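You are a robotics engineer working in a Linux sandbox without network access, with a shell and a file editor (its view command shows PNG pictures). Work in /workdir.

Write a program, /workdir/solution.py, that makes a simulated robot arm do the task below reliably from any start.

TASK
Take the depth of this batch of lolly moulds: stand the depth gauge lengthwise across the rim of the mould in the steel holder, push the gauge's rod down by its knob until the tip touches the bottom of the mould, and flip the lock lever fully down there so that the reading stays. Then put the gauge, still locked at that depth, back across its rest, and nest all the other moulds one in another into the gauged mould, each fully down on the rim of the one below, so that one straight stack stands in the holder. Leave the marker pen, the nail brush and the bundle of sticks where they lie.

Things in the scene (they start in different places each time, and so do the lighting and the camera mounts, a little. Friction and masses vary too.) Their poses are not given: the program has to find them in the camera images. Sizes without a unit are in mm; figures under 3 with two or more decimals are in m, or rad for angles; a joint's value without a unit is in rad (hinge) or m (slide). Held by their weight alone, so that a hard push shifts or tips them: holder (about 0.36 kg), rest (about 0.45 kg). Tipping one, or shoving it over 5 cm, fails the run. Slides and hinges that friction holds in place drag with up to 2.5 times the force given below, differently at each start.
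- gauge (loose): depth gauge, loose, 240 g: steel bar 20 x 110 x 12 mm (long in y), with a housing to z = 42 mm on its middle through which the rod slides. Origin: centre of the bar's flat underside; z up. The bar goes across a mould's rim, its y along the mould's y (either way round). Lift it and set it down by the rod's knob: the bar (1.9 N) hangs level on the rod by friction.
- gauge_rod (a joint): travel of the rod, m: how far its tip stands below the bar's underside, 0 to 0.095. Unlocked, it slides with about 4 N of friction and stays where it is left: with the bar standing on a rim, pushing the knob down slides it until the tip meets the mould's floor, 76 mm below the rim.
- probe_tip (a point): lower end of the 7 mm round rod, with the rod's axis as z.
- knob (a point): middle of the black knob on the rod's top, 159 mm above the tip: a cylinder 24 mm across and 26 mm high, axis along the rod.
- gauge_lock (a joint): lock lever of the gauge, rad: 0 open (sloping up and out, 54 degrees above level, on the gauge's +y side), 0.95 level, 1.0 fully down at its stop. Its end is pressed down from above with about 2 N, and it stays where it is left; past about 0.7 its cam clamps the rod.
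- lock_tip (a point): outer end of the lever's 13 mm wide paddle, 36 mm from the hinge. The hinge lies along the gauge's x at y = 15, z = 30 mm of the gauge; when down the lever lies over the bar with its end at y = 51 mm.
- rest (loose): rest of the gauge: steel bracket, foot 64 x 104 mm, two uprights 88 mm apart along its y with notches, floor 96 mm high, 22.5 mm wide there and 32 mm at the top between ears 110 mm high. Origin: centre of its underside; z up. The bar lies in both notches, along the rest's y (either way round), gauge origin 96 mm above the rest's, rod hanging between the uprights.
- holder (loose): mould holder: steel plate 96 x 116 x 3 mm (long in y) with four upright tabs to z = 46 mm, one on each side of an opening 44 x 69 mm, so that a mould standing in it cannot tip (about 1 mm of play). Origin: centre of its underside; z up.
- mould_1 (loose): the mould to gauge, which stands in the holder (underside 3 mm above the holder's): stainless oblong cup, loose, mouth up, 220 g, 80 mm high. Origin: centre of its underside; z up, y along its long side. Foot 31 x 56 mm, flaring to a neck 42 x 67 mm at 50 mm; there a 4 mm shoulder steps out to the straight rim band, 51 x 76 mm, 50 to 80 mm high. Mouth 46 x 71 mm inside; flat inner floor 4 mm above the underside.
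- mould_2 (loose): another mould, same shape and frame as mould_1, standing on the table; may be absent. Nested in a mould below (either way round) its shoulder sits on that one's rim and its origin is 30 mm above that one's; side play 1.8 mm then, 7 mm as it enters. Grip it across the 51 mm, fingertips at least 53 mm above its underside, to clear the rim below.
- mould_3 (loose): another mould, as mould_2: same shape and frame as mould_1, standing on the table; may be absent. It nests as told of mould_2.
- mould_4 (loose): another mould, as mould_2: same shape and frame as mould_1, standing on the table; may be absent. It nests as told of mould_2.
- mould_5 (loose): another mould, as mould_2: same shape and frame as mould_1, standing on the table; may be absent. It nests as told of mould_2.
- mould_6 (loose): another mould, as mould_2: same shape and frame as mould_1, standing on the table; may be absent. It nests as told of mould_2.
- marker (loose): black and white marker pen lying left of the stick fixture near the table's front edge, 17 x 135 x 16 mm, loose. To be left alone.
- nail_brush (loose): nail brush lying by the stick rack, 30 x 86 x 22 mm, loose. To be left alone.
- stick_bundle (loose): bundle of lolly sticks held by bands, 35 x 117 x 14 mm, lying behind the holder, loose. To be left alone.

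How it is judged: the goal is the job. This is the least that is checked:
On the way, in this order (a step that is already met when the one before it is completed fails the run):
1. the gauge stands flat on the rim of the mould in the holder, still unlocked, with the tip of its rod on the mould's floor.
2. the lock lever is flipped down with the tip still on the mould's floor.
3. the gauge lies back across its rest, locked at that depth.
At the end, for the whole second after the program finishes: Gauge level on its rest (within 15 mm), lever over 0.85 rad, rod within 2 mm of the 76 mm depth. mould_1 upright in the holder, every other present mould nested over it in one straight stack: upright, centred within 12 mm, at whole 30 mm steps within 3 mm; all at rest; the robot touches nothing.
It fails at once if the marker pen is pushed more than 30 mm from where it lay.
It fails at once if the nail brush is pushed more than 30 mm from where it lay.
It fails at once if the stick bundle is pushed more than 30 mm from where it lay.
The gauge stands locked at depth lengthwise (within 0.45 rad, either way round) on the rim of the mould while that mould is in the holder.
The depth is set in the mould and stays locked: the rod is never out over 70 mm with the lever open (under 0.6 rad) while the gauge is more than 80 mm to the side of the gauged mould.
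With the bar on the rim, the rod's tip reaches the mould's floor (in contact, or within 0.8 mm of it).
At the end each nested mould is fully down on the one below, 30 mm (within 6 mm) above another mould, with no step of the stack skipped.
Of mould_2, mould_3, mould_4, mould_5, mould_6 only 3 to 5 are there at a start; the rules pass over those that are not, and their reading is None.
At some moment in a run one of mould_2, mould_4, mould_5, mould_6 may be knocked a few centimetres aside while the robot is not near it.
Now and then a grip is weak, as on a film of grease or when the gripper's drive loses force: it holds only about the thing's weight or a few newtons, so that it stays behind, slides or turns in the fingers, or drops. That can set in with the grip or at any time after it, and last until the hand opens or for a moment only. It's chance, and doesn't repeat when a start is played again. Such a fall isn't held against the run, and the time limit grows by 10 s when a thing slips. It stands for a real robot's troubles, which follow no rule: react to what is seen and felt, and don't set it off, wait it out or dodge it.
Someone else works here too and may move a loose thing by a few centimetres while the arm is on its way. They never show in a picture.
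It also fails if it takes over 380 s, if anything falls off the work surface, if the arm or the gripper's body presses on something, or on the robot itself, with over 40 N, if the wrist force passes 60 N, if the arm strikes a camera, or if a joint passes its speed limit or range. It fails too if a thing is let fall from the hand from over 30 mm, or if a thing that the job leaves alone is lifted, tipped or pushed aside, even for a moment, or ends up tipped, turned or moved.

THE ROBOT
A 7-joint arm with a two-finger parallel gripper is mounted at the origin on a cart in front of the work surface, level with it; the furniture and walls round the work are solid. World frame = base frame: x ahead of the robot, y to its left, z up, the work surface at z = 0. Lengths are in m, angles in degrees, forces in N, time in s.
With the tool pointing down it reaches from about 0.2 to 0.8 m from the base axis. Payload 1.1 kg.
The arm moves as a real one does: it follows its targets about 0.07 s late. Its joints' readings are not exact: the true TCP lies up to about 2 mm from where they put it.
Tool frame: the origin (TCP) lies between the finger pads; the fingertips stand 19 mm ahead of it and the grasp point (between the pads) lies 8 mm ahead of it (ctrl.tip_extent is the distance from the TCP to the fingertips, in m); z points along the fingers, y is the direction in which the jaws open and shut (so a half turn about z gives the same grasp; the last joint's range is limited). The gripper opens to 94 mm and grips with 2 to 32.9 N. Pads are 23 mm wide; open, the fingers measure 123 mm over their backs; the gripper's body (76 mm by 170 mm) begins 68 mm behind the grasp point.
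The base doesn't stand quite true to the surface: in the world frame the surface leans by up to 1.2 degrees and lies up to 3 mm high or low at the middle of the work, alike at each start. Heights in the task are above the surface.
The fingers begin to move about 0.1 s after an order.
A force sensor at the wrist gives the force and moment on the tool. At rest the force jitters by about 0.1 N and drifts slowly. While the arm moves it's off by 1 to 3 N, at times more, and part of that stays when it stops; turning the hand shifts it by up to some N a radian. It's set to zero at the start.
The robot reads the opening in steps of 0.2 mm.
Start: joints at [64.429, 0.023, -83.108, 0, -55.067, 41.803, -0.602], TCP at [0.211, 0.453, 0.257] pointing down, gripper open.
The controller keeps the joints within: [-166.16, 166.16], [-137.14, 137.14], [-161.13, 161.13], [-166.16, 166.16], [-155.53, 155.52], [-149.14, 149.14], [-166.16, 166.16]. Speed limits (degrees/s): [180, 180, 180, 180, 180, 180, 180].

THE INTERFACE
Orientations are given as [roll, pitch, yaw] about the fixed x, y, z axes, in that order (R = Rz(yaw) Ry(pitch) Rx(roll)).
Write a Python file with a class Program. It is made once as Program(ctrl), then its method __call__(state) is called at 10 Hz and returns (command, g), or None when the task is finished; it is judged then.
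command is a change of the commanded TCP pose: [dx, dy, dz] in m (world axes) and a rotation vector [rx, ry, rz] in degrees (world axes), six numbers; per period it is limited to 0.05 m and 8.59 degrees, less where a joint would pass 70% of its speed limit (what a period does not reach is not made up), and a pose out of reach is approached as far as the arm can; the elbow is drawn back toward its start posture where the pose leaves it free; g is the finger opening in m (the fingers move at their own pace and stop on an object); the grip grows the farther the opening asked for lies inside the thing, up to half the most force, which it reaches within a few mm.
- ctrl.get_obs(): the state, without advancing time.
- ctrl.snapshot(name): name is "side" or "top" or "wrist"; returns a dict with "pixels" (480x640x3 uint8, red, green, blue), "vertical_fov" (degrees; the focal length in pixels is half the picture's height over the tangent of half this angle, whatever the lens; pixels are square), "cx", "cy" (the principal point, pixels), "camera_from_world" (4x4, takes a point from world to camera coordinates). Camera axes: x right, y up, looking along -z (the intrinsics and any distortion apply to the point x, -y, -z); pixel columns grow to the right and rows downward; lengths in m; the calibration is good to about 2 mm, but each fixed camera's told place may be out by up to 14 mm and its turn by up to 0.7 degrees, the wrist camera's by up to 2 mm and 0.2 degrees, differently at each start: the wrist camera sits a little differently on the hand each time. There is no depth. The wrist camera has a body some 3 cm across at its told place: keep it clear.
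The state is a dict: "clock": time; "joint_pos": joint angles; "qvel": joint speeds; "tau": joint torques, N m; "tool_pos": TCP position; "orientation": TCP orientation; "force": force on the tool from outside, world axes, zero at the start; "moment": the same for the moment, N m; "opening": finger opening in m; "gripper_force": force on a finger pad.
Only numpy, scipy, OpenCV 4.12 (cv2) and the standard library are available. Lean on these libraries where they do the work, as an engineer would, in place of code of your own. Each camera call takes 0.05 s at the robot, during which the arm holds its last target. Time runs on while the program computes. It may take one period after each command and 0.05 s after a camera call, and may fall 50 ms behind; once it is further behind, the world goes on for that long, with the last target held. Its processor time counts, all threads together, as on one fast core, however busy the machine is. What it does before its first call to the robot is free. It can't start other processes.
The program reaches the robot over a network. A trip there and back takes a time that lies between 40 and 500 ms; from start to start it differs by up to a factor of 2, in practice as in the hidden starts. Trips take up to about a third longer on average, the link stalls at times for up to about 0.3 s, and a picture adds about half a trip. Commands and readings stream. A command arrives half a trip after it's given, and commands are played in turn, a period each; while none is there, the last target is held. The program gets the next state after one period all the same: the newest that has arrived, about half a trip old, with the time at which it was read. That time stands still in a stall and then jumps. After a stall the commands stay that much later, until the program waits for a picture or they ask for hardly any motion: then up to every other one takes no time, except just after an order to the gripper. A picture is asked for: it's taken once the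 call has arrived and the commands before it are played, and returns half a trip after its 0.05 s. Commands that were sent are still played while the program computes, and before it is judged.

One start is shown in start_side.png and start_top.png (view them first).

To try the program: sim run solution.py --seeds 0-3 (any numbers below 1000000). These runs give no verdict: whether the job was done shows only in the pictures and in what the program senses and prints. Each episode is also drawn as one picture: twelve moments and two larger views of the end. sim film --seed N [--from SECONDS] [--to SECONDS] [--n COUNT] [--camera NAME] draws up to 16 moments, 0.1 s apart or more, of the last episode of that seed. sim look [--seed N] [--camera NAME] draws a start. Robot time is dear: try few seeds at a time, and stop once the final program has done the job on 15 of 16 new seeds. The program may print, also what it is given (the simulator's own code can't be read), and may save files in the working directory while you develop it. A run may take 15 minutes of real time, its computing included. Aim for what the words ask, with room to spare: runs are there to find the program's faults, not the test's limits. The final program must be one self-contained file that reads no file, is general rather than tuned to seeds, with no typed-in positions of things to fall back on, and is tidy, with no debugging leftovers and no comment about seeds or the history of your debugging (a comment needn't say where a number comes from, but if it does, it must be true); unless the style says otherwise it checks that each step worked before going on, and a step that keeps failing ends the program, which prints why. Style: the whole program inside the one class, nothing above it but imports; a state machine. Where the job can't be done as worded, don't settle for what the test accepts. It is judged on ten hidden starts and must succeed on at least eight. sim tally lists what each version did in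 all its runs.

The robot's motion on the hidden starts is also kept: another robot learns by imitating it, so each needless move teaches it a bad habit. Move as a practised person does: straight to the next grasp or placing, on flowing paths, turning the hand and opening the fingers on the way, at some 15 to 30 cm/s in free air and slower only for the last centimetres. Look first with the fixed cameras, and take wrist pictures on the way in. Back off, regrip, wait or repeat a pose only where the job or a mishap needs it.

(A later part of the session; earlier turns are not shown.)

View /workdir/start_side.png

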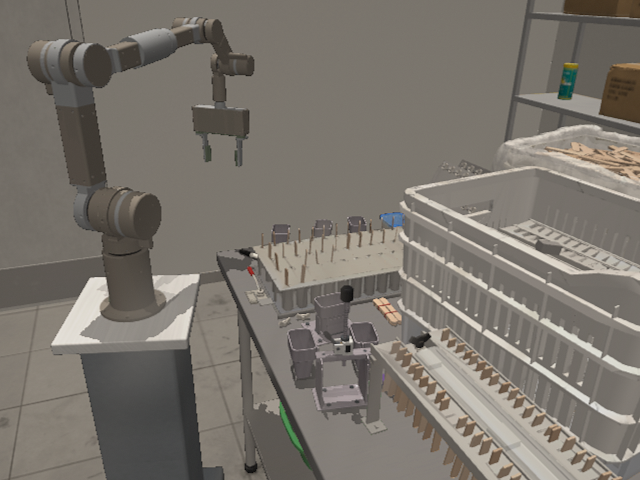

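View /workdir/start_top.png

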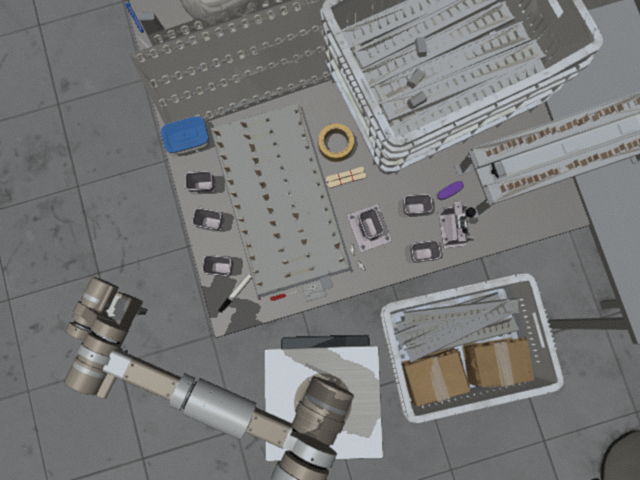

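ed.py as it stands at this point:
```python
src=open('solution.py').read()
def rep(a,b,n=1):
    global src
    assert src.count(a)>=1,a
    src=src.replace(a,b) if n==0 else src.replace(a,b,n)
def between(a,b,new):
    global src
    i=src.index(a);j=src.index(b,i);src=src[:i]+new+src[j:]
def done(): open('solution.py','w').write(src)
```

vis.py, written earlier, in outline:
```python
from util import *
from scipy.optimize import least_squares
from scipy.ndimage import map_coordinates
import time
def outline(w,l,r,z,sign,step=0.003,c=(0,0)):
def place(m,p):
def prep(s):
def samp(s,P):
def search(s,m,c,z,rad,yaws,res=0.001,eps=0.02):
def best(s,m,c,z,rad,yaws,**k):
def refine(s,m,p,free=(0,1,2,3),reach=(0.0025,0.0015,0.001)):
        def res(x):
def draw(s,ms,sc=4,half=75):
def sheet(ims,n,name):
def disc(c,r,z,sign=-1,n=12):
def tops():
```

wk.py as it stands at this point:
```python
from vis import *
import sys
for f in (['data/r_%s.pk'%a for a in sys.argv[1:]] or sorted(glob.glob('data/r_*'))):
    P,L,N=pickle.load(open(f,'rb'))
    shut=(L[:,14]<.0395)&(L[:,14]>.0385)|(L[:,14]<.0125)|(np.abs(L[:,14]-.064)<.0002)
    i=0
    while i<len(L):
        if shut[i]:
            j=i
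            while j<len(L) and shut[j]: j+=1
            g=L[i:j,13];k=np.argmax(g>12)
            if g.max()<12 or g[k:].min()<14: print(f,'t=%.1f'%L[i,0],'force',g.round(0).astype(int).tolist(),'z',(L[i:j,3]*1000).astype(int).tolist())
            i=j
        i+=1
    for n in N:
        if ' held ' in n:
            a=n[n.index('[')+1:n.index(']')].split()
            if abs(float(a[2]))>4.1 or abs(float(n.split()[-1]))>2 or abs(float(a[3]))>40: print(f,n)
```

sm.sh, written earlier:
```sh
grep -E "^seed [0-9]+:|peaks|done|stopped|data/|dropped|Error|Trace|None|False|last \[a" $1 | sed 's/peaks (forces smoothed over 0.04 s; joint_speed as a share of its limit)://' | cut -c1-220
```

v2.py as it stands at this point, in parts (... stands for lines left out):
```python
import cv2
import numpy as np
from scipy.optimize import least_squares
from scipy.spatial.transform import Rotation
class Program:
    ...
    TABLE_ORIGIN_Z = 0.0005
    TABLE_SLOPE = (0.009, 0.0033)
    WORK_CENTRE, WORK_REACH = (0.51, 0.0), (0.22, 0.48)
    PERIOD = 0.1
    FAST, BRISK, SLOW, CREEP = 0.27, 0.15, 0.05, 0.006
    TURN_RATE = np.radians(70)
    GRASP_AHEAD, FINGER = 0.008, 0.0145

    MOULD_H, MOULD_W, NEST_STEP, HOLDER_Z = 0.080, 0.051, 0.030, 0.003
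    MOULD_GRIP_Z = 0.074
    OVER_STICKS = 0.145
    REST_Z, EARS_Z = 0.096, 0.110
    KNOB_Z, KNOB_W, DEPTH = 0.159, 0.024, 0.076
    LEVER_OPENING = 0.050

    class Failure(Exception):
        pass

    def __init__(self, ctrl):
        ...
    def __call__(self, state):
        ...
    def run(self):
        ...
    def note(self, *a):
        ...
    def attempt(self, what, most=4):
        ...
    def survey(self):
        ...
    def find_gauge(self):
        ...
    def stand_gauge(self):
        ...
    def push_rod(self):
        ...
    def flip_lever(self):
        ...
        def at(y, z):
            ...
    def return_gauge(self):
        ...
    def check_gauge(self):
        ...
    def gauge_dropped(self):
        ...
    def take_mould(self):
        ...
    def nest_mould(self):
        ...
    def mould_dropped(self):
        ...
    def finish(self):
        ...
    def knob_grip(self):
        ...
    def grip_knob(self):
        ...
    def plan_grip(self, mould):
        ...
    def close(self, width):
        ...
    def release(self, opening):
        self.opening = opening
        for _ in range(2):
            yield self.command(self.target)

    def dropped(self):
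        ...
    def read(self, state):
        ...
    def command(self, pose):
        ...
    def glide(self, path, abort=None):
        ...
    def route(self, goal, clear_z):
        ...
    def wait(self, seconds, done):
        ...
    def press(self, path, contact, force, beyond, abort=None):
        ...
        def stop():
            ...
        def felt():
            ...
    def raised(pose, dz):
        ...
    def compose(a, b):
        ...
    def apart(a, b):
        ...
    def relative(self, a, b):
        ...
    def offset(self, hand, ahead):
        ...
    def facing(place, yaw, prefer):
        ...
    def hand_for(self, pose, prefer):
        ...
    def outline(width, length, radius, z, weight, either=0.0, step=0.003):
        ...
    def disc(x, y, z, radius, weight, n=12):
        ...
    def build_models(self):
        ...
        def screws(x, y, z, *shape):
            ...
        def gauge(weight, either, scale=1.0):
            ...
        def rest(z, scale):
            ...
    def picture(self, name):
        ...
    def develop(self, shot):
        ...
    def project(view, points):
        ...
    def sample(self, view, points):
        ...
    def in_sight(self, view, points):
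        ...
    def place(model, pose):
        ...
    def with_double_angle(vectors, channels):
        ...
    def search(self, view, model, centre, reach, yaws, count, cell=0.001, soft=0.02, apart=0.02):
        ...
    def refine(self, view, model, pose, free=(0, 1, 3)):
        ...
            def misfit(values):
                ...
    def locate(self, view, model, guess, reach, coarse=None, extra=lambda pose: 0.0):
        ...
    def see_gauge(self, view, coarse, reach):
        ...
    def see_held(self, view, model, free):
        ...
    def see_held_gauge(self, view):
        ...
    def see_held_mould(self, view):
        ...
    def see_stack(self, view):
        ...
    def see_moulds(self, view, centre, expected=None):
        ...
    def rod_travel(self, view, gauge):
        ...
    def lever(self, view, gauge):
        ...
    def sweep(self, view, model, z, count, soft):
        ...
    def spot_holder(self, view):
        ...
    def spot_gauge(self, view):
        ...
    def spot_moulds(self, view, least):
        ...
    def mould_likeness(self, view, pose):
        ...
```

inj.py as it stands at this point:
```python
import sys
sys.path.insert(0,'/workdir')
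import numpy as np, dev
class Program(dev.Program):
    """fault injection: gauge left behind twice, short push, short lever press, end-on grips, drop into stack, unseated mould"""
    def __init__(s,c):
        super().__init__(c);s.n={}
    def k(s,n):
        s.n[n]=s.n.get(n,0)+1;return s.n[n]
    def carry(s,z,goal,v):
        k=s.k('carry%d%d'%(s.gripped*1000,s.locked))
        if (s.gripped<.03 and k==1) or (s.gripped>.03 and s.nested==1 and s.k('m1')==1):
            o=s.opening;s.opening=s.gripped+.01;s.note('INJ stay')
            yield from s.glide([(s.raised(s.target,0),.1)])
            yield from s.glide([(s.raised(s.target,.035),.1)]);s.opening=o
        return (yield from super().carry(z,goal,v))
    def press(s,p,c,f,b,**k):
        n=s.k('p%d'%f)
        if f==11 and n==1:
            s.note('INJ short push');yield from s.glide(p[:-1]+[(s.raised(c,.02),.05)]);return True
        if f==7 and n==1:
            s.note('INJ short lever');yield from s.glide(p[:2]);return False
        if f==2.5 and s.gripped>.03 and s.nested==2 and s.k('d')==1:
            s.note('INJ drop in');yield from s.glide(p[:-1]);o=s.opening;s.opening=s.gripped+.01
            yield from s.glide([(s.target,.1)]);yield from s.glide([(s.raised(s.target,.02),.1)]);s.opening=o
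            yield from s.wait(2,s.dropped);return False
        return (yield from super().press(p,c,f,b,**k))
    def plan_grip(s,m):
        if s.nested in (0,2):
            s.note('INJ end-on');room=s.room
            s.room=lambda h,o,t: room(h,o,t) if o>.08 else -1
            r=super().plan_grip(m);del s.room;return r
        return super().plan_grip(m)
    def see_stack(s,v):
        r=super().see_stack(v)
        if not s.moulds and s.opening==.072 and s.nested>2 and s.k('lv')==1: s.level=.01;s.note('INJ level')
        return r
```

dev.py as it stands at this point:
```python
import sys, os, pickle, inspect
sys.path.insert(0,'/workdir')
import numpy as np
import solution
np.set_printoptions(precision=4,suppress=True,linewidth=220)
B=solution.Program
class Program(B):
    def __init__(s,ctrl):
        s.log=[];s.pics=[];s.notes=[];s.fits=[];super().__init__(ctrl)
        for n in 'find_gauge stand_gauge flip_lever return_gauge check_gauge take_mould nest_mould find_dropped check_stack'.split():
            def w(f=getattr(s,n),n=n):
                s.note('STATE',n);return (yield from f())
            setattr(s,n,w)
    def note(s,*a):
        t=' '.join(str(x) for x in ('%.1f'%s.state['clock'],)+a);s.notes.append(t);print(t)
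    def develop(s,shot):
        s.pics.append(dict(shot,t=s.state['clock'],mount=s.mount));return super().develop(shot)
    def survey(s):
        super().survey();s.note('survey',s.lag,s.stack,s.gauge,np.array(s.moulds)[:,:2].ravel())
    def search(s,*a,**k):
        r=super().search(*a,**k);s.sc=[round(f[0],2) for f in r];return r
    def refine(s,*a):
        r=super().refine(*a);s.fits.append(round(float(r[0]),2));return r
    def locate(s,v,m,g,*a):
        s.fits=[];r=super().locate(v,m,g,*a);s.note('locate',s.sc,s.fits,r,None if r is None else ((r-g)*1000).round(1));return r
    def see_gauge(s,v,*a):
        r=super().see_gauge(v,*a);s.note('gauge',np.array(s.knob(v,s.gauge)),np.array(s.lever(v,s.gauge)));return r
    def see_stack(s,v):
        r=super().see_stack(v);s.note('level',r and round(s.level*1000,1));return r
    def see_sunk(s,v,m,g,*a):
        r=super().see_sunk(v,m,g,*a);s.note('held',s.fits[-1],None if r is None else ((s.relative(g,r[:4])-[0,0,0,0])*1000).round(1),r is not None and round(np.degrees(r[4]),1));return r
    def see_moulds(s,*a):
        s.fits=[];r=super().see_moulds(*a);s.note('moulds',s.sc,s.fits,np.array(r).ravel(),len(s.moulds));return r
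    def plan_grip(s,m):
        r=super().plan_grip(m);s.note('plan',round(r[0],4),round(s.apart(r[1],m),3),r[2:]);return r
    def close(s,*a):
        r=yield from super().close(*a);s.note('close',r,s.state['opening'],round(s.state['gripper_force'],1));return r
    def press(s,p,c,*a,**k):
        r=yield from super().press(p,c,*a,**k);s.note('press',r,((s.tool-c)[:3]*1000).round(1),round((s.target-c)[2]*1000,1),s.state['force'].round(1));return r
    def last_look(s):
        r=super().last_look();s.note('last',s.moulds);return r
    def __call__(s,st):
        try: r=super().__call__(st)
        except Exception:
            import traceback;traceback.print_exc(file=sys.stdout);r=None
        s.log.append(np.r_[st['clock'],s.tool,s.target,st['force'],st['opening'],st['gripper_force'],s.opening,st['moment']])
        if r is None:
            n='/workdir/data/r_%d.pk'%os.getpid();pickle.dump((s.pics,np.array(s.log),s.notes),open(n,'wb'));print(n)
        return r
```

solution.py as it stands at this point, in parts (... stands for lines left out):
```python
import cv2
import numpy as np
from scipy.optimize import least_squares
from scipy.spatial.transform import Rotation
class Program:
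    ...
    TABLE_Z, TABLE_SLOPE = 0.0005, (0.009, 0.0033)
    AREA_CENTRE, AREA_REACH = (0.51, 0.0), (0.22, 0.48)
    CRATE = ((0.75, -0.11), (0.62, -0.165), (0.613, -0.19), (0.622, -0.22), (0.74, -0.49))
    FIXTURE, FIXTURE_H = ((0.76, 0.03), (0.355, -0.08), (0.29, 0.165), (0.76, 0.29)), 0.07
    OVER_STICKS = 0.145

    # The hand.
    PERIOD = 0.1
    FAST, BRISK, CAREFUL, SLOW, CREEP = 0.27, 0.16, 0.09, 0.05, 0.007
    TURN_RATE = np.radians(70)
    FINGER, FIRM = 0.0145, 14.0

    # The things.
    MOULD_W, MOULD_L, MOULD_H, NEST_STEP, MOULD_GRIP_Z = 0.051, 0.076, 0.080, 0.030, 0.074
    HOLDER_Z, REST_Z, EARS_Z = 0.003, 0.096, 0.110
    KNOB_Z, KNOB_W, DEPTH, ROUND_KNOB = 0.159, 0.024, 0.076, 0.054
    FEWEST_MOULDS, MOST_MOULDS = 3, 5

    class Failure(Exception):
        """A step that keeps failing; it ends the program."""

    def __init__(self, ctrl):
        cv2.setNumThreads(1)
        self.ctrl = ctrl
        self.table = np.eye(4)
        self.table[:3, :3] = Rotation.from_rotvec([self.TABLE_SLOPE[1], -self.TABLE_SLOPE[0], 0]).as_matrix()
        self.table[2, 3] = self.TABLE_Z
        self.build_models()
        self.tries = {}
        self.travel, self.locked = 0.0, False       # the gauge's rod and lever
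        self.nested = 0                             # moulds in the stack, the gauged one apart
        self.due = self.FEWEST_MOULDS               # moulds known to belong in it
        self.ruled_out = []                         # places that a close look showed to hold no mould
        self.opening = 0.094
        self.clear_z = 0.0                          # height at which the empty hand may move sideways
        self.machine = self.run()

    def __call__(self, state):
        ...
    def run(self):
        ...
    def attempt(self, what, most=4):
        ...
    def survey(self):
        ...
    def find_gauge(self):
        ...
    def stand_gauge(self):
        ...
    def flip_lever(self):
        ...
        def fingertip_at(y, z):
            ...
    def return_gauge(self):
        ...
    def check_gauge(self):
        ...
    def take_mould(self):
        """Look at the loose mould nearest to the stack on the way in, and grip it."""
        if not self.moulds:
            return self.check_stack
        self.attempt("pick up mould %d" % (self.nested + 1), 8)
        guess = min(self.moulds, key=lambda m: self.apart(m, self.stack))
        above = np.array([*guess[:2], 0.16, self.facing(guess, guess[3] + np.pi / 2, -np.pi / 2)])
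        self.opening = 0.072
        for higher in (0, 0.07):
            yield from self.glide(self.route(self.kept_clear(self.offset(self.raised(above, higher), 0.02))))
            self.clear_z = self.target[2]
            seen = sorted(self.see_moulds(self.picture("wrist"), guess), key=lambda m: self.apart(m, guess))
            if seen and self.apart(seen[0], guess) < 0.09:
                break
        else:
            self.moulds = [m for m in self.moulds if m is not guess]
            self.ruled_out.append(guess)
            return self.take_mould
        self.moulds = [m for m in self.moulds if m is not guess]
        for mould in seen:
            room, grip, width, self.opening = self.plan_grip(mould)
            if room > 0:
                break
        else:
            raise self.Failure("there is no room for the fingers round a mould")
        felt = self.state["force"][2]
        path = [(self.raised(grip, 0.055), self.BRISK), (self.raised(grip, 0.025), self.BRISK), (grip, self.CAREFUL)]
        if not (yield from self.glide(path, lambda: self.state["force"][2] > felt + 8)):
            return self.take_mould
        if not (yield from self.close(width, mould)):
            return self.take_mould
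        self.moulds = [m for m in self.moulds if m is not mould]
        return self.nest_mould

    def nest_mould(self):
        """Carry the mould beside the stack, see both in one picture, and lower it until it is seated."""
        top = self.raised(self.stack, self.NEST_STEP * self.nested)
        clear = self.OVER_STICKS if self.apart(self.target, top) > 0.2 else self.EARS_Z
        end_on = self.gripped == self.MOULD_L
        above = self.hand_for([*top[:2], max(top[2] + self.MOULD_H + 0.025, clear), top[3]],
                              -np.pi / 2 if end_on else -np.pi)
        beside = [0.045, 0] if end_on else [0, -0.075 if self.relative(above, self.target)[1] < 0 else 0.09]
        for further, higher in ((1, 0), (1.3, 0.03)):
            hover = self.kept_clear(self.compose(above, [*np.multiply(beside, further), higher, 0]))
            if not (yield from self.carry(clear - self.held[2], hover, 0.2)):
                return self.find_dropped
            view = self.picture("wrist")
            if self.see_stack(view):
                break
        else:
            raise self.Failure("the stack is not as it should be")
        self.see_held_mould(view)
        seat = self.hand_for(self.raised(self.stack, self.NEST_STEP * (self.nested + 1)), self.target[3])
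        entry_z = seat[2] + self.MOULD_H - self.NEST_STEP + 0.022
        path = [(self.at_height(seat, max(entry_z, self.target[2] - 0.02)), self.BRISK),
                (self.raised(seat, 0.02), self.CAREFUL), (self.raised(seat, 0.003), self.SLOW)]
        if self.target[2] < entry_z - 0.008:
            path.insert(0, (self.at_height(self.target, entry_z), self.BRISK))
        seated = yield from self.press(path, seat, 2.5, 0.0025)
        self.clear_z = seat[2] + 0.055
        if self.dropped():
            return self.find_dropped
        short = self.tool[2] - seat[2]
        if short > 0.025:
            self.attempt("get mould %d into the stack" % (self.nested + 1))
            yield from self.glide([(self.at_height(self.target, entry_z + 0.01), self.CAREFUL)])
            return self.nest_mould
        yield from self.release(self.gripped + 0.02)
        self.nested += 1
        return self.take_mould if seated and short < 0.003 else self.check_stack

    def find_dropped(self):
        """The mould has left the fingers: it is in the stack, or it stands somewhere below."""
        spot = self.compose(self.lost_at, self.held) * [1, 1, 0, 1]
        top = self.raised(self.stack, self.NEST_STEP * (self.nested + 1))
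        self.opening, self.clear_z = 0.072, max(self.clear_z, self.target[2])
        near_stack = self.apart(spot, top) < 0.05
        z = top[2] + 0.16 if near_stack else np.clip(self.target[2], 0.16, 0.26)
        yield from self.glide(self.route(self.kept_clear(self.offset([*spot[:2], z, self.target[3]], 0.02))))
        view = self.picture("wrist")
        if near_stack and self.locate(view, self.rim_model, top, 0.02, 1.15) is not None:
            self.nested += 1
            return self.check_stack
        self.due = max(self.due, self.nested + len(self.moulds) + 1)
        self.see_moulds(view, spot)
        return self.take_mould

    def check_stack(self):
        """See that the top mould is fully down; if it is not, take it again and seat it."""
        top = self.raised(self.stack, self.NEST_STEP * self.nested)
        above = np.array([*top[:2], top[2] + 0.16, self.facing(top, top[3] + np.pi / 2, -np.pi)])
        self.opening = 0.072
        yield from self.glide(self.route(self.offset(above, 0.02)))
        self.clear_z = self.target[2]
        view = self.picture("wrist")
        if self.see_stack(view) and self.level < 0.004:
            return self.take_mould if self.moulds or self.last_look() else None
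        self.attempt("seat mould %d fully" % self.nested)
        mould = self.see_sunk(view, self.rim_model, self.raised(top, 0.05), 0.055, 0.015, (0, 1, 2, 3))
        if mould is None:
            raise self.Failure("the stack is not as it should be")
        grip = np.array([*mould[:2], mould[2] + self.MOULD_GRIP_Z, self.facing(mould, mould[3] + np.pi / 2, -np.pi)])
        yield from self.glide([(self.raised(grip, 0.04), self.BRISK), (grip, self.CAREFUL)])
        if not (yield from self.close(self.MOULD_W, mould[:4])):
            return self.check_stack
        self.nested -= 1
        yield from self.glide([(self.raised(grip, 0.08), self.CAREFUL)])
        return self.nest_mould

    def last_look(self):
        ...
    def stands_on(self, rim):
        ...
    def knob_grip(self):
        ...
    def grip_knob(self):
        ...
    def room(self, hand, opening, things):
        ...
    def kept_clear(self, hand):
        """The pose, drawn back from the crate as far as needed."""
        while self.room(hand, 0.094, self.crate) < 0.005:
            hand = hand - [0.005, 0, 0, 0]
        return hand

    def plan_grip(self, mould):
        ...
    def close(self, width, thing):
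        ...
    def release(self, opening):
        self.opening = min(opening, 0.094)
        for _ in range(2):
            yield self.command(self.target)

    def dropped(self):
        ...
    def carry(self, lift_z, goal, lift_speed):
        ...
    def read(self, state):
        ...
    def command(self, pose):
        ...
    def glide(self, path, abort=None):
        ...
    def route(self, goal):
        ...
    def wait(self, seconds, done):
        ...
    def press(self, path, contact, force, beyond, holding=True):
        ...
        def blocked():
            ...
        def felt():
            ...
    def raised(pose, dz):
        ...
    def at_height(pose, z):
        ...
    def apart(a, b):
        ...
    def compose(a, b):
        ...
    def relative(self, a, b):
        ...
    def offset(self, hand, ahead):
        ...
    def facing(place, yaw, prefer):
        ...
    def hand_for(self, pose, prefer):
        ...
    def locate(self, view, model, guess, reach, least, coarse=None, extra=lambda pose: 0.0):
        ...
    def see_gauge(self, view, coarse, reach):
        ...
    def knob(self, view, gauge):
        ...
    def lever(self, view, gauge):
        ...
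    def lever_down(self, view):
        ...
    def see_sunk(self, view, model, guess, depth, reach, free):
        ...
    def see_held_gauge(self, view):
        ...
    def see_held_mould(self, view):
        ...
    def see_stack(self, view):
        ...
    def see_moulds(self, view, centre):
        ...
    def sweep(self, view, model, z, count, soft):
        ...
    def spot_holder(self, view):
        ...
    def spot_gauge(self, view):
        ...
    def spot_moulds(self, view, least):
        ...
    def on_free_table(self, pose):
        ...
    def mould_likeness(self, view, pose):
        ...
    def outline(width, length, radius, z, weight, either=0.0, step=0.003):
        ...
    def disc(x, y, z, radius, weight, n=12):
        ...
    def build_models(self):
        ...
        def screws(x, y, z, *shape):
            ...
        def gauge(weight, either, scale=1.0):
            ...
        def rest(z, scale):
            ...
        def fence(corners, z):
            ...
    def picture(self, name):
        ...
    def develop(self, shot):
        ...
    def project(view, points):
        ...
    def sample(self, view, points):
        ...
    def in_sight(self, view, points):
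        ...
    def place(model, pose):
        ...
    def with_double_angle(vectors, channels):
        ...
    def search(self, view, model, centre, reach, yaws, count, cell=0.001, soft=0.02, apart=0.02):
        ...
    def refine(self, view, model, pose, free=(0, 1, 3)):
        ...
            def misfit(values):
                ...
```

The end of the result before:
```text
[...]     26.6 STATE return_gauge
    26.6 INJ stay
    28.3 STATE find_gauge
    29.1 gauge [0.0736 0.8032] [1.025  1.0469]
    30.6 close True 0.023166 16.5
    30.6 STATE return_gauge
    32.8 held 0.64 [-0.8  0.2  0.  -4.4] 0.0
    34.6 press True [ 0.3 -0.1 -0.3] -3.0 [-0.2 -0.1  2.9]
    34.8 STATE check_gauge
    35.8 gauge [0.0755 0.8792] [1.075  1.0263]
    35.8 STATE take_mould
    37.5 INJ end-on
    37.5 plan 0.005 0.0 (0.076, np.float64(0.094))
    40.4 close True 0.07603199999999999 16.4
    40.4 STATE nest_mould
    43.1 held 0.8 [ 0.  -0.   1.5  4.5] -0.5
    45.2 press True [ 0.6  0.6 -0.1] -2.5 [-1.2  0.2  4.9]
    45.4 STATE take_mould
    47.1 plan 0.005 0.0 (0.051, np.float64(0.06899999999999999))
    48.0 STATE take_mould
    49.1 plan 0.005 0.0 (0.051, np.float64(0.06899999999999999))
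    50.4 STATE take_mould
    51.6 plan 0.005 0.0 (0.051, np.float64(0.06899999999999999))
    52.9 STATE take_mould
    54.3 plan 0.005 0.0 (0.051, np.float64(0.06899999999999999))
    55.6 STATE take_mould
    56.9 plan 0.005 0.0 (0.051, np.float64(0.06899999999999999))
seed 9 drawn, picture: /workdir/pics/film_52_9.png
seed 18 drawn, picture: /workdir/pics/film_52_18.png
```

```bash
cd /workdir; python3 - <<'E'
from ed import *
rep("        self.opening = 0.072\n","        self.opening = max(self.opening, self.ROUND_MOULD)\n",0)
rep("self.opening, self.clear_z = 0.072, max","self.opening, self.clear_z = self.gripped + 0.018, max")
rep("self.release(self.gripped + 0.02)","self.release(self.gripped + 0.018)")
rep("self.opening = min(opening, 0.094)","self.opening = opening")
rep("    FINGER, FIRM = 0.0145, 14.0\n","    FINGER, FIRM = 0.0145, 14.0                     # a finger's thickness; pad force of a sound grip\n    WIDE, ROUND_MOULD, ROUND_KNOB = 0.094, 0.069, 0.054\n")
rep("KNOB_Z, KNOB_W, DEPTH, ROUND_KNOB = 0.159, 0.024, 0.076, 0.054","KNOB_Z, KNOB_W, DEPTH = 0.159, 0.024, 0.076")
rep("self.opening = 0.094","self.opening = self.WIDE")
rep("self.room(hand, 0.094,","self.room(hand, self.WIDE,")
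done()
E
sed -i 's/s.opening==.072/s.opening>.068/' inj.py
sim run inj.py --seeds 9,18 > o.txt; grep -E "seed|peaks|INJ|STATE|plan|press|close|level|done|stop|Err|held|line " o.txt | awk '/seed/||$1>36||/done|stop|peaks/' | cut -c1-150
```

```text
seed 9: ran (107.12 s, 7.84 s of it while the program computed)
  peaks (forces smoothed over 0.04 s; joint_speed as a share of its limit): {'wrist_N': 20.07, 'joint_speed': 0.47}; upsets: ['mould_2 was moved 22 mm
    37.2 held 0.64 [ 0.1 -0.5  0.   0.5] 0.0
    39.2 press True [ 0.6  0.2 -0.3] -3.0 [-1.5  0.8  3. ]
    39.4 STATE check_gauge
    40.6 STATE take_mould
    42.6 INJ end-on
    42.6 plan 0.005 0.0 (0.076, np.float64(0.094))
    45.6 close True 0.07603199999999999 16.4
    45.6 STATE nest_mould
    48.4 level 0.6
    48.4 held 0.81 [ 0.4 -0.5  0.3  0.9] -0.5
    50.7 press True [ 0.2  0.6 -0.3] -2.5 [-1.4  0.3  5.1]
    50.9 STATE take_mould
    53.8 plan 0.005 0.0 (0.051, np.float64(0.06899999999999999))
    55.7 close True 0.050885999999999994 16.4
    55.7 STATE nest_mould
    55.7 INJ stay
    57.5 STATE find_dropped
    58.4 STATE take_mould
    59.8 plan 0.005 0.0 (0.051, np.float64(0.06899999999999999))
    61.6 close True 0.050885999999999994 16.4
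    61.6 STATE nest_mould
    64.6 level 0.6
    64.6 held 0.9 [-0.   0.8 -0.4 -2.5] 0.6
    67.5 press True [ 0.2 -0.5 -1. ] -2.5 [-3.  -1.9  4.8]
    67.7 STATE take_mould
    70.7 INJ end-on
    70.7 plan 0.005 0.0 (0.076, np.float64(0.094))
    73.7 close True 0.07603199999999999 16.4
    73.7 STATE nest_mould
    77.2 level 0.4
    77.2 held 0.82 [-0.   0.4  0.1 -2. ] -0.1
    77.2 INJ drop in
    80.2 STATE find_dropped
    81.3 STATE check_stack
    83.4 level -0.0
    83.4 STATE take_mould
    86.4 plan 0.005 0.0 (0.051, np.float64(0.06899999999999999))
    88.4 close True 0.050885999999999994 16.4
    88.4 STATE nest_mould
    91.7 level 0.5
    91.7 held 0.82 [ 0.3 -0.2 -1.  -1.4] -0.0
    94.4 press True [ 0.3 -0.7 -0.9] -2.5 [-2.3 -1.3  3.4]
    94.6 STATE take_mould
    94.6 STATE check_stack
    96.0 level 0.3
    96.0 INJ level
    96.0 held 0.97 [ -0.5   0.2 -49.7  -6.7] 0.0
    98.1 close True 0.050885999999999994 16.4
    99.3 STATE nest_mould
    100.5 level 0.4
    100.5 held 0.87 [ 0.3  0.4 -0.5  4.5] 0.4
    103.0 press True [ 0.4  0.7 -0.7] -2.5 [-1.7  0.5  2.6]
    103.2 STATE take_mould
    103.2 STATE check_stack
    104.6 level 0.0
    done: gauge locked on its rest, 4 moulds nested
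seed 18: ran (104.44 s, 7.77 s of it while the program computed)
  peaks (forces smoothed over 0.04 s; joint_speed as a share of its limit): {'wrist_N': 21.19, 'joint_speed': 0.58}; upsets: ['mould_4 knocked at 7.5 
    37.5 INJ end-on
    37.5 plan 0.005 0.0 (0.076, np.float64(0.094))
    40.4 close True 0.07603199999999999 16.4
    40.4 STATE nest_mould
    43.1 level 1.6
    43.1 held 0.79 [0.1 0.2 1.6 4.2] -0.5
    45.2 press True [ 0.6  0.5 -0.1] -2.5 [-1.  -0.   4.4]
    45.4 STATE take_mould
    47.1 plan 0.005 0.0 (0.051, np.float64(0.06899999999999999))
    49.0 close True 0.050885999999999994 16.4
    49.0 STATE nest_mould
    49.0 INJ stay
    50.7 STATE find_dropped
    51.5 STATE take_mould
    52.6 plan 0.005 0.0 (0.051, np.float64(0.06899999999999999))
    54.4 close True 0.050885999999999994 16.4
    54.4 STATE nest_mould
    56.5 level 0.6
    56.5 held 0.75 [ 0.2 -1.   0.9 -0.5] -0.4
    58.8 press True [0.2 0.4 0.6] -2.5 [-2.5  1.3  8.4]
    59.0 STATE take_mould
    61.7 INJ end-on
    61.7 plan 0.0026 0.0 (0.076, np.float64(0.08399999999999999))
    64.5 close True 0.07603199999999999 16.4
    64.5 STATE nest_mould
    67.5 level 1.2
    67.5 held 0.82 [-0.2  1.   1.7  3.9] -0.2
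    67.5 INJ drop in
    70.3 STATE find_dropped
    71.3 STATE check_stack
    73.2 level 1.3
    73.2 STATE take_mould
    75.7 plan 0.005 0.0 (0.051, np.float64(0.06899999999999999))
    77.5 close True 0.050885999999999994 16.4
    77.5 STATE nest_mould
    80.3 level 2.0
    80.3 held 0.66 [-0.1  7.9  5.9  2.3] 3.4
    82.5 press True [ 2.6 -0.9  3.9] -2.5 [ 1.2  2.6 18.5]
    82.7 STATE check_stack
    83.9 level 1.5
    83.9 STATE take_mould
    86.6 plan 0.005 0.0 (0.051, np.float64(0.06899999999999999))
    88.4 close True 0.050885999999999994 16.4
    88.4 STATE nest_mould
    91.5 level 1.9
    91.5 held 0.76 [ 0.4 -0.4  0.4 -2. ] -0.2
    93.8 press True [-0.  -0.6 -0.8] -2.5 [-0.9  0.4  2.5]
    94.0 STATE take_mould
    94.0 STATE check_stack
    95.1 level 1.5
    95.1 INJ level
    95.1 held 0.84 [ -0.7   0.9 -48.5  -1.4] 0.0
    97.1 close True 0.050885999999999994 16.4
    98.3 STATE nest_mould
    99.3 level 0.9
    99.3 held 0.77 [ 1.   0.1 -0.6 -2.6] 0.4
    101.6 press True [0.3 0.9 0. ] -2.5 [-0.8  1.3  4.9]
    101.8 STATE take_mould
    101.8 STATE check_stack
    103.0 level 1.4
    done: gauge locked on its rest, 5 moulds nested
seed 9 drawn, picture: /workdir/pics/film_54_9.png
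seed 18 drawn, picture: /workdir/pics/film_54_18.png
```

```bash
cd /workdir; f=$(grep -A400 "^seed 18:" o.txt | grep -o "r_[0-9]*" | head -1); echo $f; cat > t13.py <<'E'
from vis import *
import solution,sys,re
p=solution.Program(None);ims=[]
for f in sorted(glob.glob('data/r_*')):
  P,L,N=pickle.load(open(f,'rb'));p.mount=P[0]['mount'];st=''
  for n in N:
    if 'STATE' in n: st=n
    if ' held ' in n and 'nest' in st:
        t=float(n.split()[0]);s=min(P,key=lambda s:abs(s['t']-t));v=p.develop(s)
        r=L[np.abs(L[:,0]-t).argmin()]
        g=p.compose(v['hand'],[0,0,-.0748,np.pi/2 if r[12]<.06 else 0])
        yaws=g[3]+np.radians(np.arange(-12,13,3))
        found=[x for dz in np.arange(0,.025,.004) for x in p.search(v,p.rim_model,p.raised(g,-dz),.008,yaws,1)]
        sc,q=max(found,key=lambda x:x[0])
        f1,a=p.refine(v,p.rim_model,q,(0,1,2,3));f2,b=p.refine(v,p.rim_model,np.r_[a,0],(0,1,2,3,4));f3,c=p.refine(v,p.rim_model,np.r_[q,0],(0,1,2,3,4))
        print(f[7:11],t,'%.2f %.2f %.2f %.2f'%(sc,f1,f2,f3),(p.relative(g,a)*1000).round(1),(p.relative(g,b[:4])*1000).round(1),np.degrees([b[4],c[4]]).round(1))
        if abs(t-80.3)<.05: 
            for z in (np.r_[q,0],np.r_[a,0],c):
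                im=cv2.resize(s['pixels'][220:430,170:380]*1,None,fx=3,fy=3);im=np.clip(im*2.,0,255).astype('u1')
                for u in p.project(v,p.place(p.rim_model,z)[0]): cv2.circle(im,(int((u[0]-170+.5)*3),int((u[1]-220+.5)*3)),1,(255,0,0),-1)
                ims.append(im)
sheet(ims,3,'pics/a.png')
E
python3 t13.py
```

View /workdir/pics/a.png

```text
r_2668
2368 31.5 0.52 0.75 0.74 0.74 [-0.4 -0.7 -2.1 -6.7] [-0.3  0.2 -1.7 -7.7] [0.5 0.4]
2368 40.8 0.53 0.79 0.79 0.79 [-0.3 -0.5 -1.6 -3.6] [-0.3 -0.3 -1.5 -4.1] [0.1 0.1]
2368 51.6 0.51 0.75 0.76 0.76 [-0.3 -0.3 -1.6 -6.3] [-0.3 -0.3 -1.6 -6.5] [0. 0.]
2368 62.4 0.53 0.78 0.78 0.78 [-0.3 -0.7 -2.2 -2.4] [-0.3 -0.6 -2.2 -2.7] [0.1 0.1]
2370 30.0 0.49 0.72 0.75 0.76 [ 0.5 -0.8 -0.3  7.5] [0.5 0.3 0.2 6.3] [0.6 0.6]
2370 39.7 0.50 0.77 0.79 0.79 [ 0.4 -0.3 -0.   5.8] [0.5 0.2 0.2 4.6] [0.3 0.3]
2370 49.7 0.53 0.84 0.84 0.83 [ 0.3 -0.6 -0.2 -7.9] [ 0.3 -0.2 -0.  -8.8] [0.2 0.2]
2370 59.9 0.51 0.80 0.82 0.82 [ 0.3 -0.4 -0.3 -5.2] [ 0.3 -0.  -0.2 -5.9] [0.2 0.2]
2371 30.1 0.58 0.88 0.89 0.89 [-1.  -0.1  0.1 -2.4] [-1.   0.2  0.2 -3.1] [0.2 0.2]
2371 39.3 0.58 0.88 0.90 0.90 [-1.   0.1  0.7 -3.5] [-1.  -0.1  0.6 -3.2] [-0.1 -0.1]
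2371 49.4 0.56 0.77 0.79 0.79 [-0.9 -0.   0.4 -2.7] [-0.9 -0.3  0.2 -1.6] [-0.2 -0.2]
2371 62.7 0.56 0.84 0.82 0.81 [-0.9  0.1  0.1 -4.6] [-0.9 -0.3 -0.  -3.7] [-0.2 -0.2]
2400 31.4 0.49 0.80 0.80 0.80 [-0.3 -0.4 -0.4 -5.1] [-0.3 -0.4 -0.4 -5.1] [-0. -0.]
2400 42.5 0.49 0.79 0.80 0.79 [-0.3 -0.3 -0.7 -4.9] [-0.3 -0.1 -0.6 -5.5] [0.1 0.1]
2400 53.0 0.50 0.80 0.80 0.80 [-0.4 -0.9 -0.7 -7.9] [-0.4 -0.8 -0.7 -7.9] [0. 0.]
2410 29.6 0.61 0.90 0.89 0.90 [-2.9  0.1  0.6 -2.7] [-2.9 -0.7  0.4 -0.8] [-0.5 -0.4]
2410 38.9 0.60 0.85 0.89 0.89 [-2.8  0.6  1.  -6. ] [-2.9 -0.5  0.5 -2.9] [-0.7 -0.7]
2410 48.9 0.55 0.82 0.86 0.86 [-2.7 -0.7  0.6 -9.6] [-2.8 -1.6  0.2 -7.6] [-0.5 -0.5]
2418 28.8 0.53 0.75 0.75 0.74 [-1.2 -0.2  0.3 -1.9] [-1.2 -0.6  0.1 -0.9] [-0.2 -0.2]
2418 38.3 0.57 0.79 0.80 0.79 [-1.1  0.   0.4  1.5] [-1.1 -0.5  0.1  3.2] [-0.3 -0.3]
2418 48.8 0.55 0.73 0.73 0.75 [-1.1 -0.5 -0.7 -1.1] [-1.1 -1.  -1.   1. ] [-0.3 -0.3]
2426 28.3 0.58 0.80 0.80 0.80 [-1.1 -0.1 -0.1 -1.7] [-1.1 -0.4 -0.2 -1.2] [-0.2 -0.2]
2426 37.0 0.58 0.74 0.84 0.84 [-1.2  0.1  0.7 -2.9] [-1.3 -0.8  0.4 -1.2] [-0.5 -0.5]
2426 49.6 0.53 0.79 0.79 0.79 [-1.1  0.1  0.3 -2.9] [-1.2 -0.6 -0.  -1.6] [-0.4 -0.4]
2615 48.5 0.54 0.84 0.81 0.85 [ 0.1  0.   0.2 -3.7] [0.2 0.9 0.  1.9] [0.6 0.5]
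2667 48.4 0.53 0.82 0.81 0.86 [ 0.1 -0.   0.3 -4.3] [0.1 0.8 0.2 1.5] [0.6 0.5]
2667 64.6 0.54 0.87 0.91 0.90 [ 0.1 -0.3  0.1 -4.4] [ 0.  -1.4 -0.4 -2.4] [-0.6 -0.6]
2667 77.2 0.51 0.82 0.82 0.82 [ 0.6 -0.  -0.2 -2.8] [ 0.6  0.1 -0.2 -0.7] [0.1 0.2]
2667 91.7 0.55 0.81 0.81 0.82 [ 0.1 -0.8 -0.9 -1.9] [ 0.1 -0.9 -0.9 -1.7] [-0.1 -0. ]
2667 100.5 0.58 0.88 0.87 0.87 [ 0.1 -0.1 -0.2  1.8] [ 0.  -0.8 -0.5  4.5] [-0.4 -0.4]
2668 43.1 0.48 0.80 0.79 0.79 [ 0.2 -0.5  1.6  0.3] [0.2 0.1 1.5 3.8] [0.4 0.4]
2668 56.5 0.48 0.74 0.75 0.75 [-0.5 -0.1  0.6  0.1] [-0.5  0.8  1.  -0.3] [0.5 0.5]
2668 67.5 0.48 0.80 0.78 0.82 [ 0.7 -0.5  1.4  2.2] [ 0.7 -0.2  1.4  4.6] [0.2 0.2]
2668 80.3 0.49 0.74 0.75 0.75 [-0.4 -0.1  0.5  1.4] [-0.4 -0.5  0.3  2.5] [-0.2 -0.2]
2668 91.5 0.48 0.75 0.75 0.75 [-0.5 -0.9  0.  -2.4] [-0.5 -0.6  0.2 -2.9] [0.1 0.2]
2668 99.3 0.43 0.74 0.76 0.76 [-0.5 -0.  -0.2 -4.5] [-0.5 -0.8 -0.6 -2.7] [-0.4 -0.4]
```

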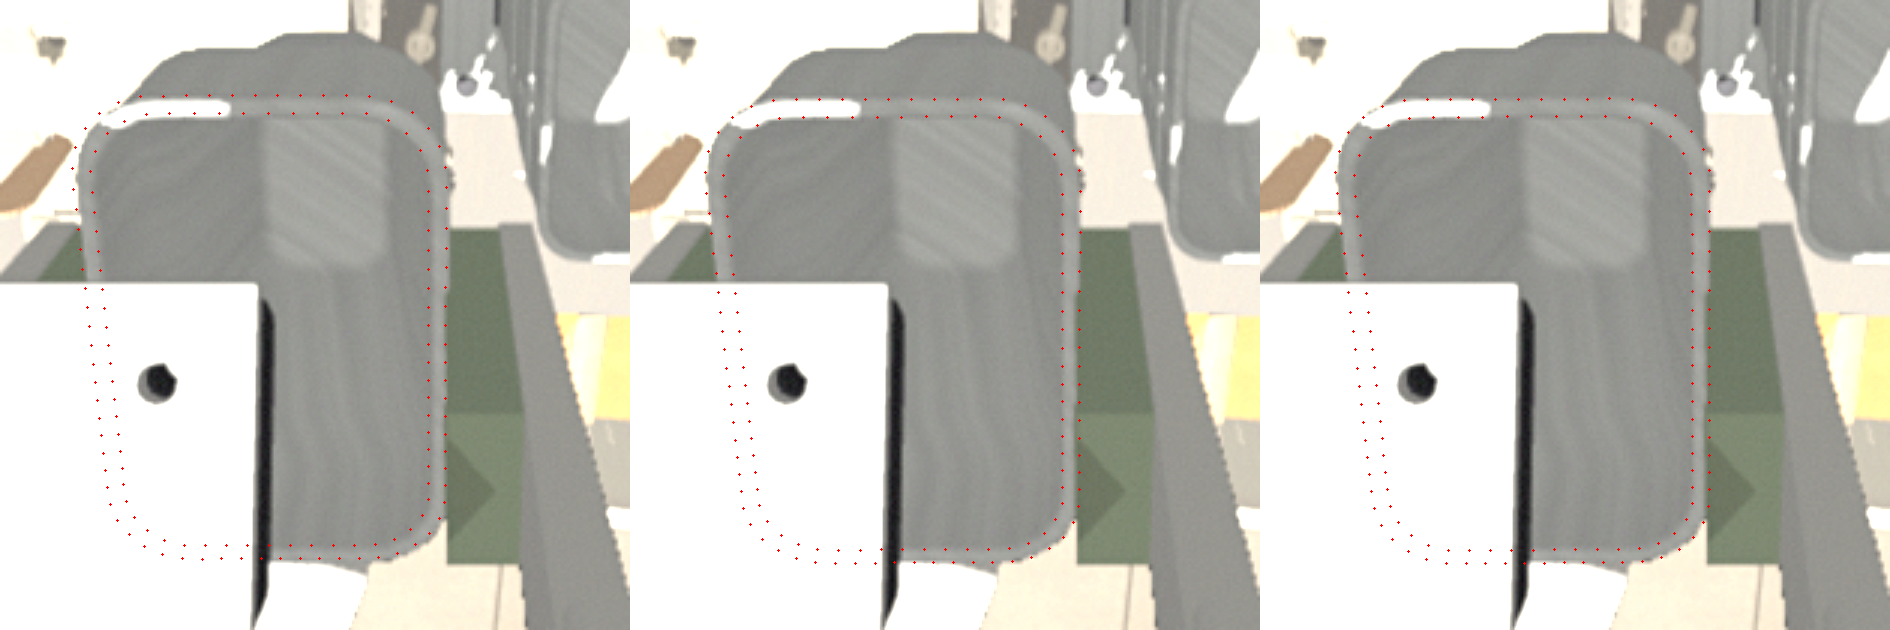

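```bash
cd /workdir; python3 - <<'E'
from ed import *
between("    def see_sunk(","    def see_stack(",'''    def see_sunk(self, view, model, guess, depth, reach):
        """Pose and tilt of a thing that is at the guess or up to depth below it; None if it is not seen."""
        yaws = guess[3] + np.radians(np.arange(-12, 13, 3))
        found = [match for dz in np.arange(-0.002, depth, 0.003)
                 for match in self.search(view, model, self.raised(guess, -dz), reach, yaws, 1)]
        score, pose = max(found, key=lambda f: f[0], default=(0, guess))
        fit, pose = self.refine(view, model, np.r_[pose, 0], (0, 1, 2, 3))
        tilted_fit, tilted = self.refine(view, model, pose, (0, 1, 2, 3, 4))
        if tilted_fit > fit + 0.05:
            fit, pose = tilted_fit, tilted
        return pose if score + fit > 0.95 else None

    def see_held_gauge(self, view):
        """The gauge may have turned in the fingers."""
        pose = self.see_sunk(view, self.bar_model, self.compose(view["hand"], self.held), 0.012, 0.008)
        if pose is not None:
            self.held[3] = pose[3] - view["hand"][3]

    def see_held_mould(self, view):
        """The mould may have slid or swung; seeing it with the stack also cancels the camera's offset."""
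        pose = self.see_sunk(view, self.rim_model, self.compose(view["hand"], self.held), 0.023, 0.008)
        if pose is not None:
            waist = self.place(np.array([[0, 0, 0.03, 0, 0]]), pose)[0][0]
            z = pose[2] - np.clip(self.level, -0.003, 0.003)
            self.held = self.relative(view["hand"], [*waist[:2], z, pose[3]])

''')
rep("0.055, 0.015, (0, 1, 2, 3))","0.055, 0.015)")
done()
E
rm -f data/old/*; mv data/r_* data/old; sim run dev.py --seeds 19-30 > o.txt; bash sm.sh o.txt; grep -o "plan.*" o.txt | sort | uniq -c;  grep -A2 "STATE flip" o.txt | grep locate | sed 's/.*\] \[/[/' | tr '\n' ' '
```

```text
seed 19: ran (64.89 s, 6.21 s of it while the program computed)
   {'wrist_N': 42.97, 'joint_speed': 0.51}; upsets: ['mould_6 knocked at 11.9 s']
    done: gauge locked on its rest, 4 moulds nested
    /workdir/data/r_2753.pk
seed 20: ran (71.65 s, 6.66 s of it while the program computed)
   {'wrist_N': 44.75, 'joint_speed': 0.4}; upsets: ['mould_3 was moved 26 mm at 7.6 s']
    38.3 STATE find_dropped
    done: gauge locked on its rest, 4 moulds nested
    /workdir/data/r_2755.pk
seed 21: ran (68.86 s, 6.21 s of it while the program computed)
   {'wrist_N': 45.77, 'joint_speed': 0.5}; upsets: ['mould_2 knocked at 44.9 s']
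    done: gauge locked on its rest, 4 moulds nested
    /workdir/data/r_2759.pk
seed 22: ran (76.32 s, 6.17 s of it while the program computed)
   {'wrist_N': 12.18, 'joint_speed': 0.48}
    done: gauge locked on its rest, 5 moulds nested
    /workdir/data/r_2756.pk
seed 23: ran (66.98 s, 6.07 s of it while the program computed)
   {'wrist_N': 19.25, 'joint_speed': 0.41}; upsets: ['mould_2 was moved 27 mm at 7.1 s', 'mould_6 knocked at 31.8 s']
    done: gauge locked on its rest, 4 moulds nested
    /workdir/data/r_2798.pk
seed 24: ran (54.22 s, 5.36 s of it while the program computed)
   {'wrist_N': 16.19, 'joint_speed': 0.49}; upsets: ['mould_2 was moved 35 mm at 7.1 s', 'mould_2 knocked at 28.8 s']
    done: gauge locked on its rest, 3 moulds nested
    /workdir/data/r_2806.pk
seed 25: ran (64.9 s, 5.94 s of it while the program computed)
   {'wrist_N': 17.45, 'joint_speed': 0.46}
    done: gauge locked on its rest, 4 moulds nested
    /workdir/data/r_2810.pk
seed 26: ran (54.21 s, 5.47 s of it while the program computed)
   {'wrist_N': 28.51, 'joint_speed': 0.47}
    done: gauge locked on its rest, 3 moulds nested
    /workdir/data/r_2823.pk
seed 27: ran (69.21 s, 5.97 s of it while the program computed)
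   {'wrist_N': 18.68, 'joint_speed': 0.42}; upsets: ['mould_3 was moved 32 mm at 7.6 s']
    done: gauge locked on its rest, 4 moulds nested
    /workdir/data/r_2835.pk
seed 28: ran (63.39 s, 6.04 s of it while the program computed)
   {'wrist_N': 40.29, 'joint_speed': 0.46}; upsets: ['mould_4 knocked at 29.0 s']
    done: gauge locked on its rest, 4 moulds nested
    /workdir/data/r_2843.pk
seed 29: ran (62.38 s, 6.69 s of it while the program computed)
   {'wrist_N': 35.02, 'joint_speed': 0.53}; upsets: ['mould_2 knocked at 22.1 s']
    45.7 STATE find_dropped
    50.0 STATE find_dropped
    done: gauge locked on its rest, 3 moulds nested
    /workdir/data/r_2851.pk
seed 30: ran (79.27 s, 6.17 s of it while the program computed)
   {'wrist_N': 46.29, 'joint_speed': 0.44}
    done: gauge locked on its rest, 5 moulds nested
    /workdir/data/r_2854.pk
     49 plan 0.005 0.0 (0.051, np.float64(0.06899999999999999))
      1 plan 0.005 0.012 (0.051, np.float64(0.06899999999999999))
[  0.9  -0.1   0.  -15. ] [-1.   0.3  0.   5.4] [2.1 1.1 0.  0.4] [ 0.6 -0.5  0.   1.1] [ -0.3   0.3   0.  -16.6] [-0.4 -0.2  0.  -5.4] [ 0.2  0.1  0.  15.3] [2.4 0.3 0.  6.8] [ 2.8  0.7  0.  19.7] [ 0.7  0.1  0.  13.6] [ 0.3 -0.2  0.  15.6] [  0.9   0.1   0.  -12.7] [ 0.2 -0.4  0.  14.1]
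```

```bash
cd /workdir; cat > pk.py <<'E'
from vis import *
for f in sorted(glob.glob('data/r_*')):
    P,L,N=pickle.load(open(f,'rb'));F=np.linalg.norm(L[:,9:12],axis=1);i=F.argmax()
    st=[n for n in N if 'STATE' in n and float(n.split()[0])<=L[i,0]][-1]
    print(f,'%.1f t=%.1f'%(F[i],L[i,0]),L[i,9:12].round(0),(L[i,1:4]*1000).round(),st,'nflip',sum('flip' in n for n in N))
E
python3 pk.py; python3 wk.py | grep -v "13, 16, 16, 16, 16, 16, 16, 16, 16" | cut -c1-300
```

```text
data/r_2753.pk 42.9 t=15.9 [-15.   3.  40.] [ 497. -148.  140.] 14.2 STATE flip_lever nflip 1
data/r_2755.pk 45.1 t=16.7 [-17.   4.  42.] [ 479. -151.  140.] 15.0 STATE flip_lever nflip 1
data/r_2756.pk 12.4 t=13.8 [-2.  1. 12.] [ 487. -159.  172.] 8.2 STATE stand_gauge nflip 1
data/r_2759.pk 46.0 t=16.9 [-14.   4.  44.] [ 492. -135.  140.] 15.0 STATE flip_lever nflip 1
data/r_2798.pk 18.5 t=14.3 [-5.  1. 18.] [ 473. -152.  168.] 8.2 STATE stand_gauge nflip 1
data/r_2806.pk 16.0 t=12.9 [ 0.  1. 16.] [ 489. -148.  166.] 7.9 STATE stand_gauge nflip 1
data/r_2810.pk 16.7 t=14.2 [-2.  2. 16.] [ 463. -147.  165.] 7.7 STATE stand_gauge nflip 1
data/r_2823.pk 28.2 t=16.0 [-8.  2. 27.] [ 472. -153.  140.] 14.3 STATE flip_lever nflip 1
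data/r_2835.pk 18.6 t=14.2 [-2.  1. 18.] [ 491. -135.  166.] 8.3 STATE stand_gauge nflip 1
data/r_2843.pk 40.7 t=15.2 [-13.   2.  39.] [ 447. -151.  140.] 13.5 STATE flip_lever nflip 1
data/r_2851.pk 35.2 t=15.9 [-11.   2.  33.] [ 492. -149.  140.] 14.2 STATE flip_lever nflip 1
data/r_2854.pk 46.5 t=15.8 [-16.   4.  43.] [ 466. -155.  140.] 14.2 STATE flip_lever nflip 2
data/r_2755.pk t=37.0 force [0, 0, 0, 0, 0, 16, 16, 12, 11, 11, 11, 0, 0] z [88, 80, 76, 75, 75, 75, 75, 75, 75, 75, 79, 97, 119]
data/r_2806.pk 18.9 held 0.56 [ 0.9  1.5  4.5 -0.6] 0.0
data/r_2810.pk 9.7 held 0.8 [ 1.3 -0.6  2.   1.4] -3.4
data/r_2851.pk t=44.5 force [0, 0, 0, 0, 0, 16, 17, 5, 5, 5, 5, 0] z [80, 76, 75, 75, 75, 75, 75, 75, 75, 75, 84, 105]
data/r_2851.pk t=48.8 force [0, 0, 0, 0, 0, 16, 16, 5, 5, 5, 5, 0] z [85, 78, 75, 74, 74, 74, 74, 74, 74, 75, 85, 105]
```

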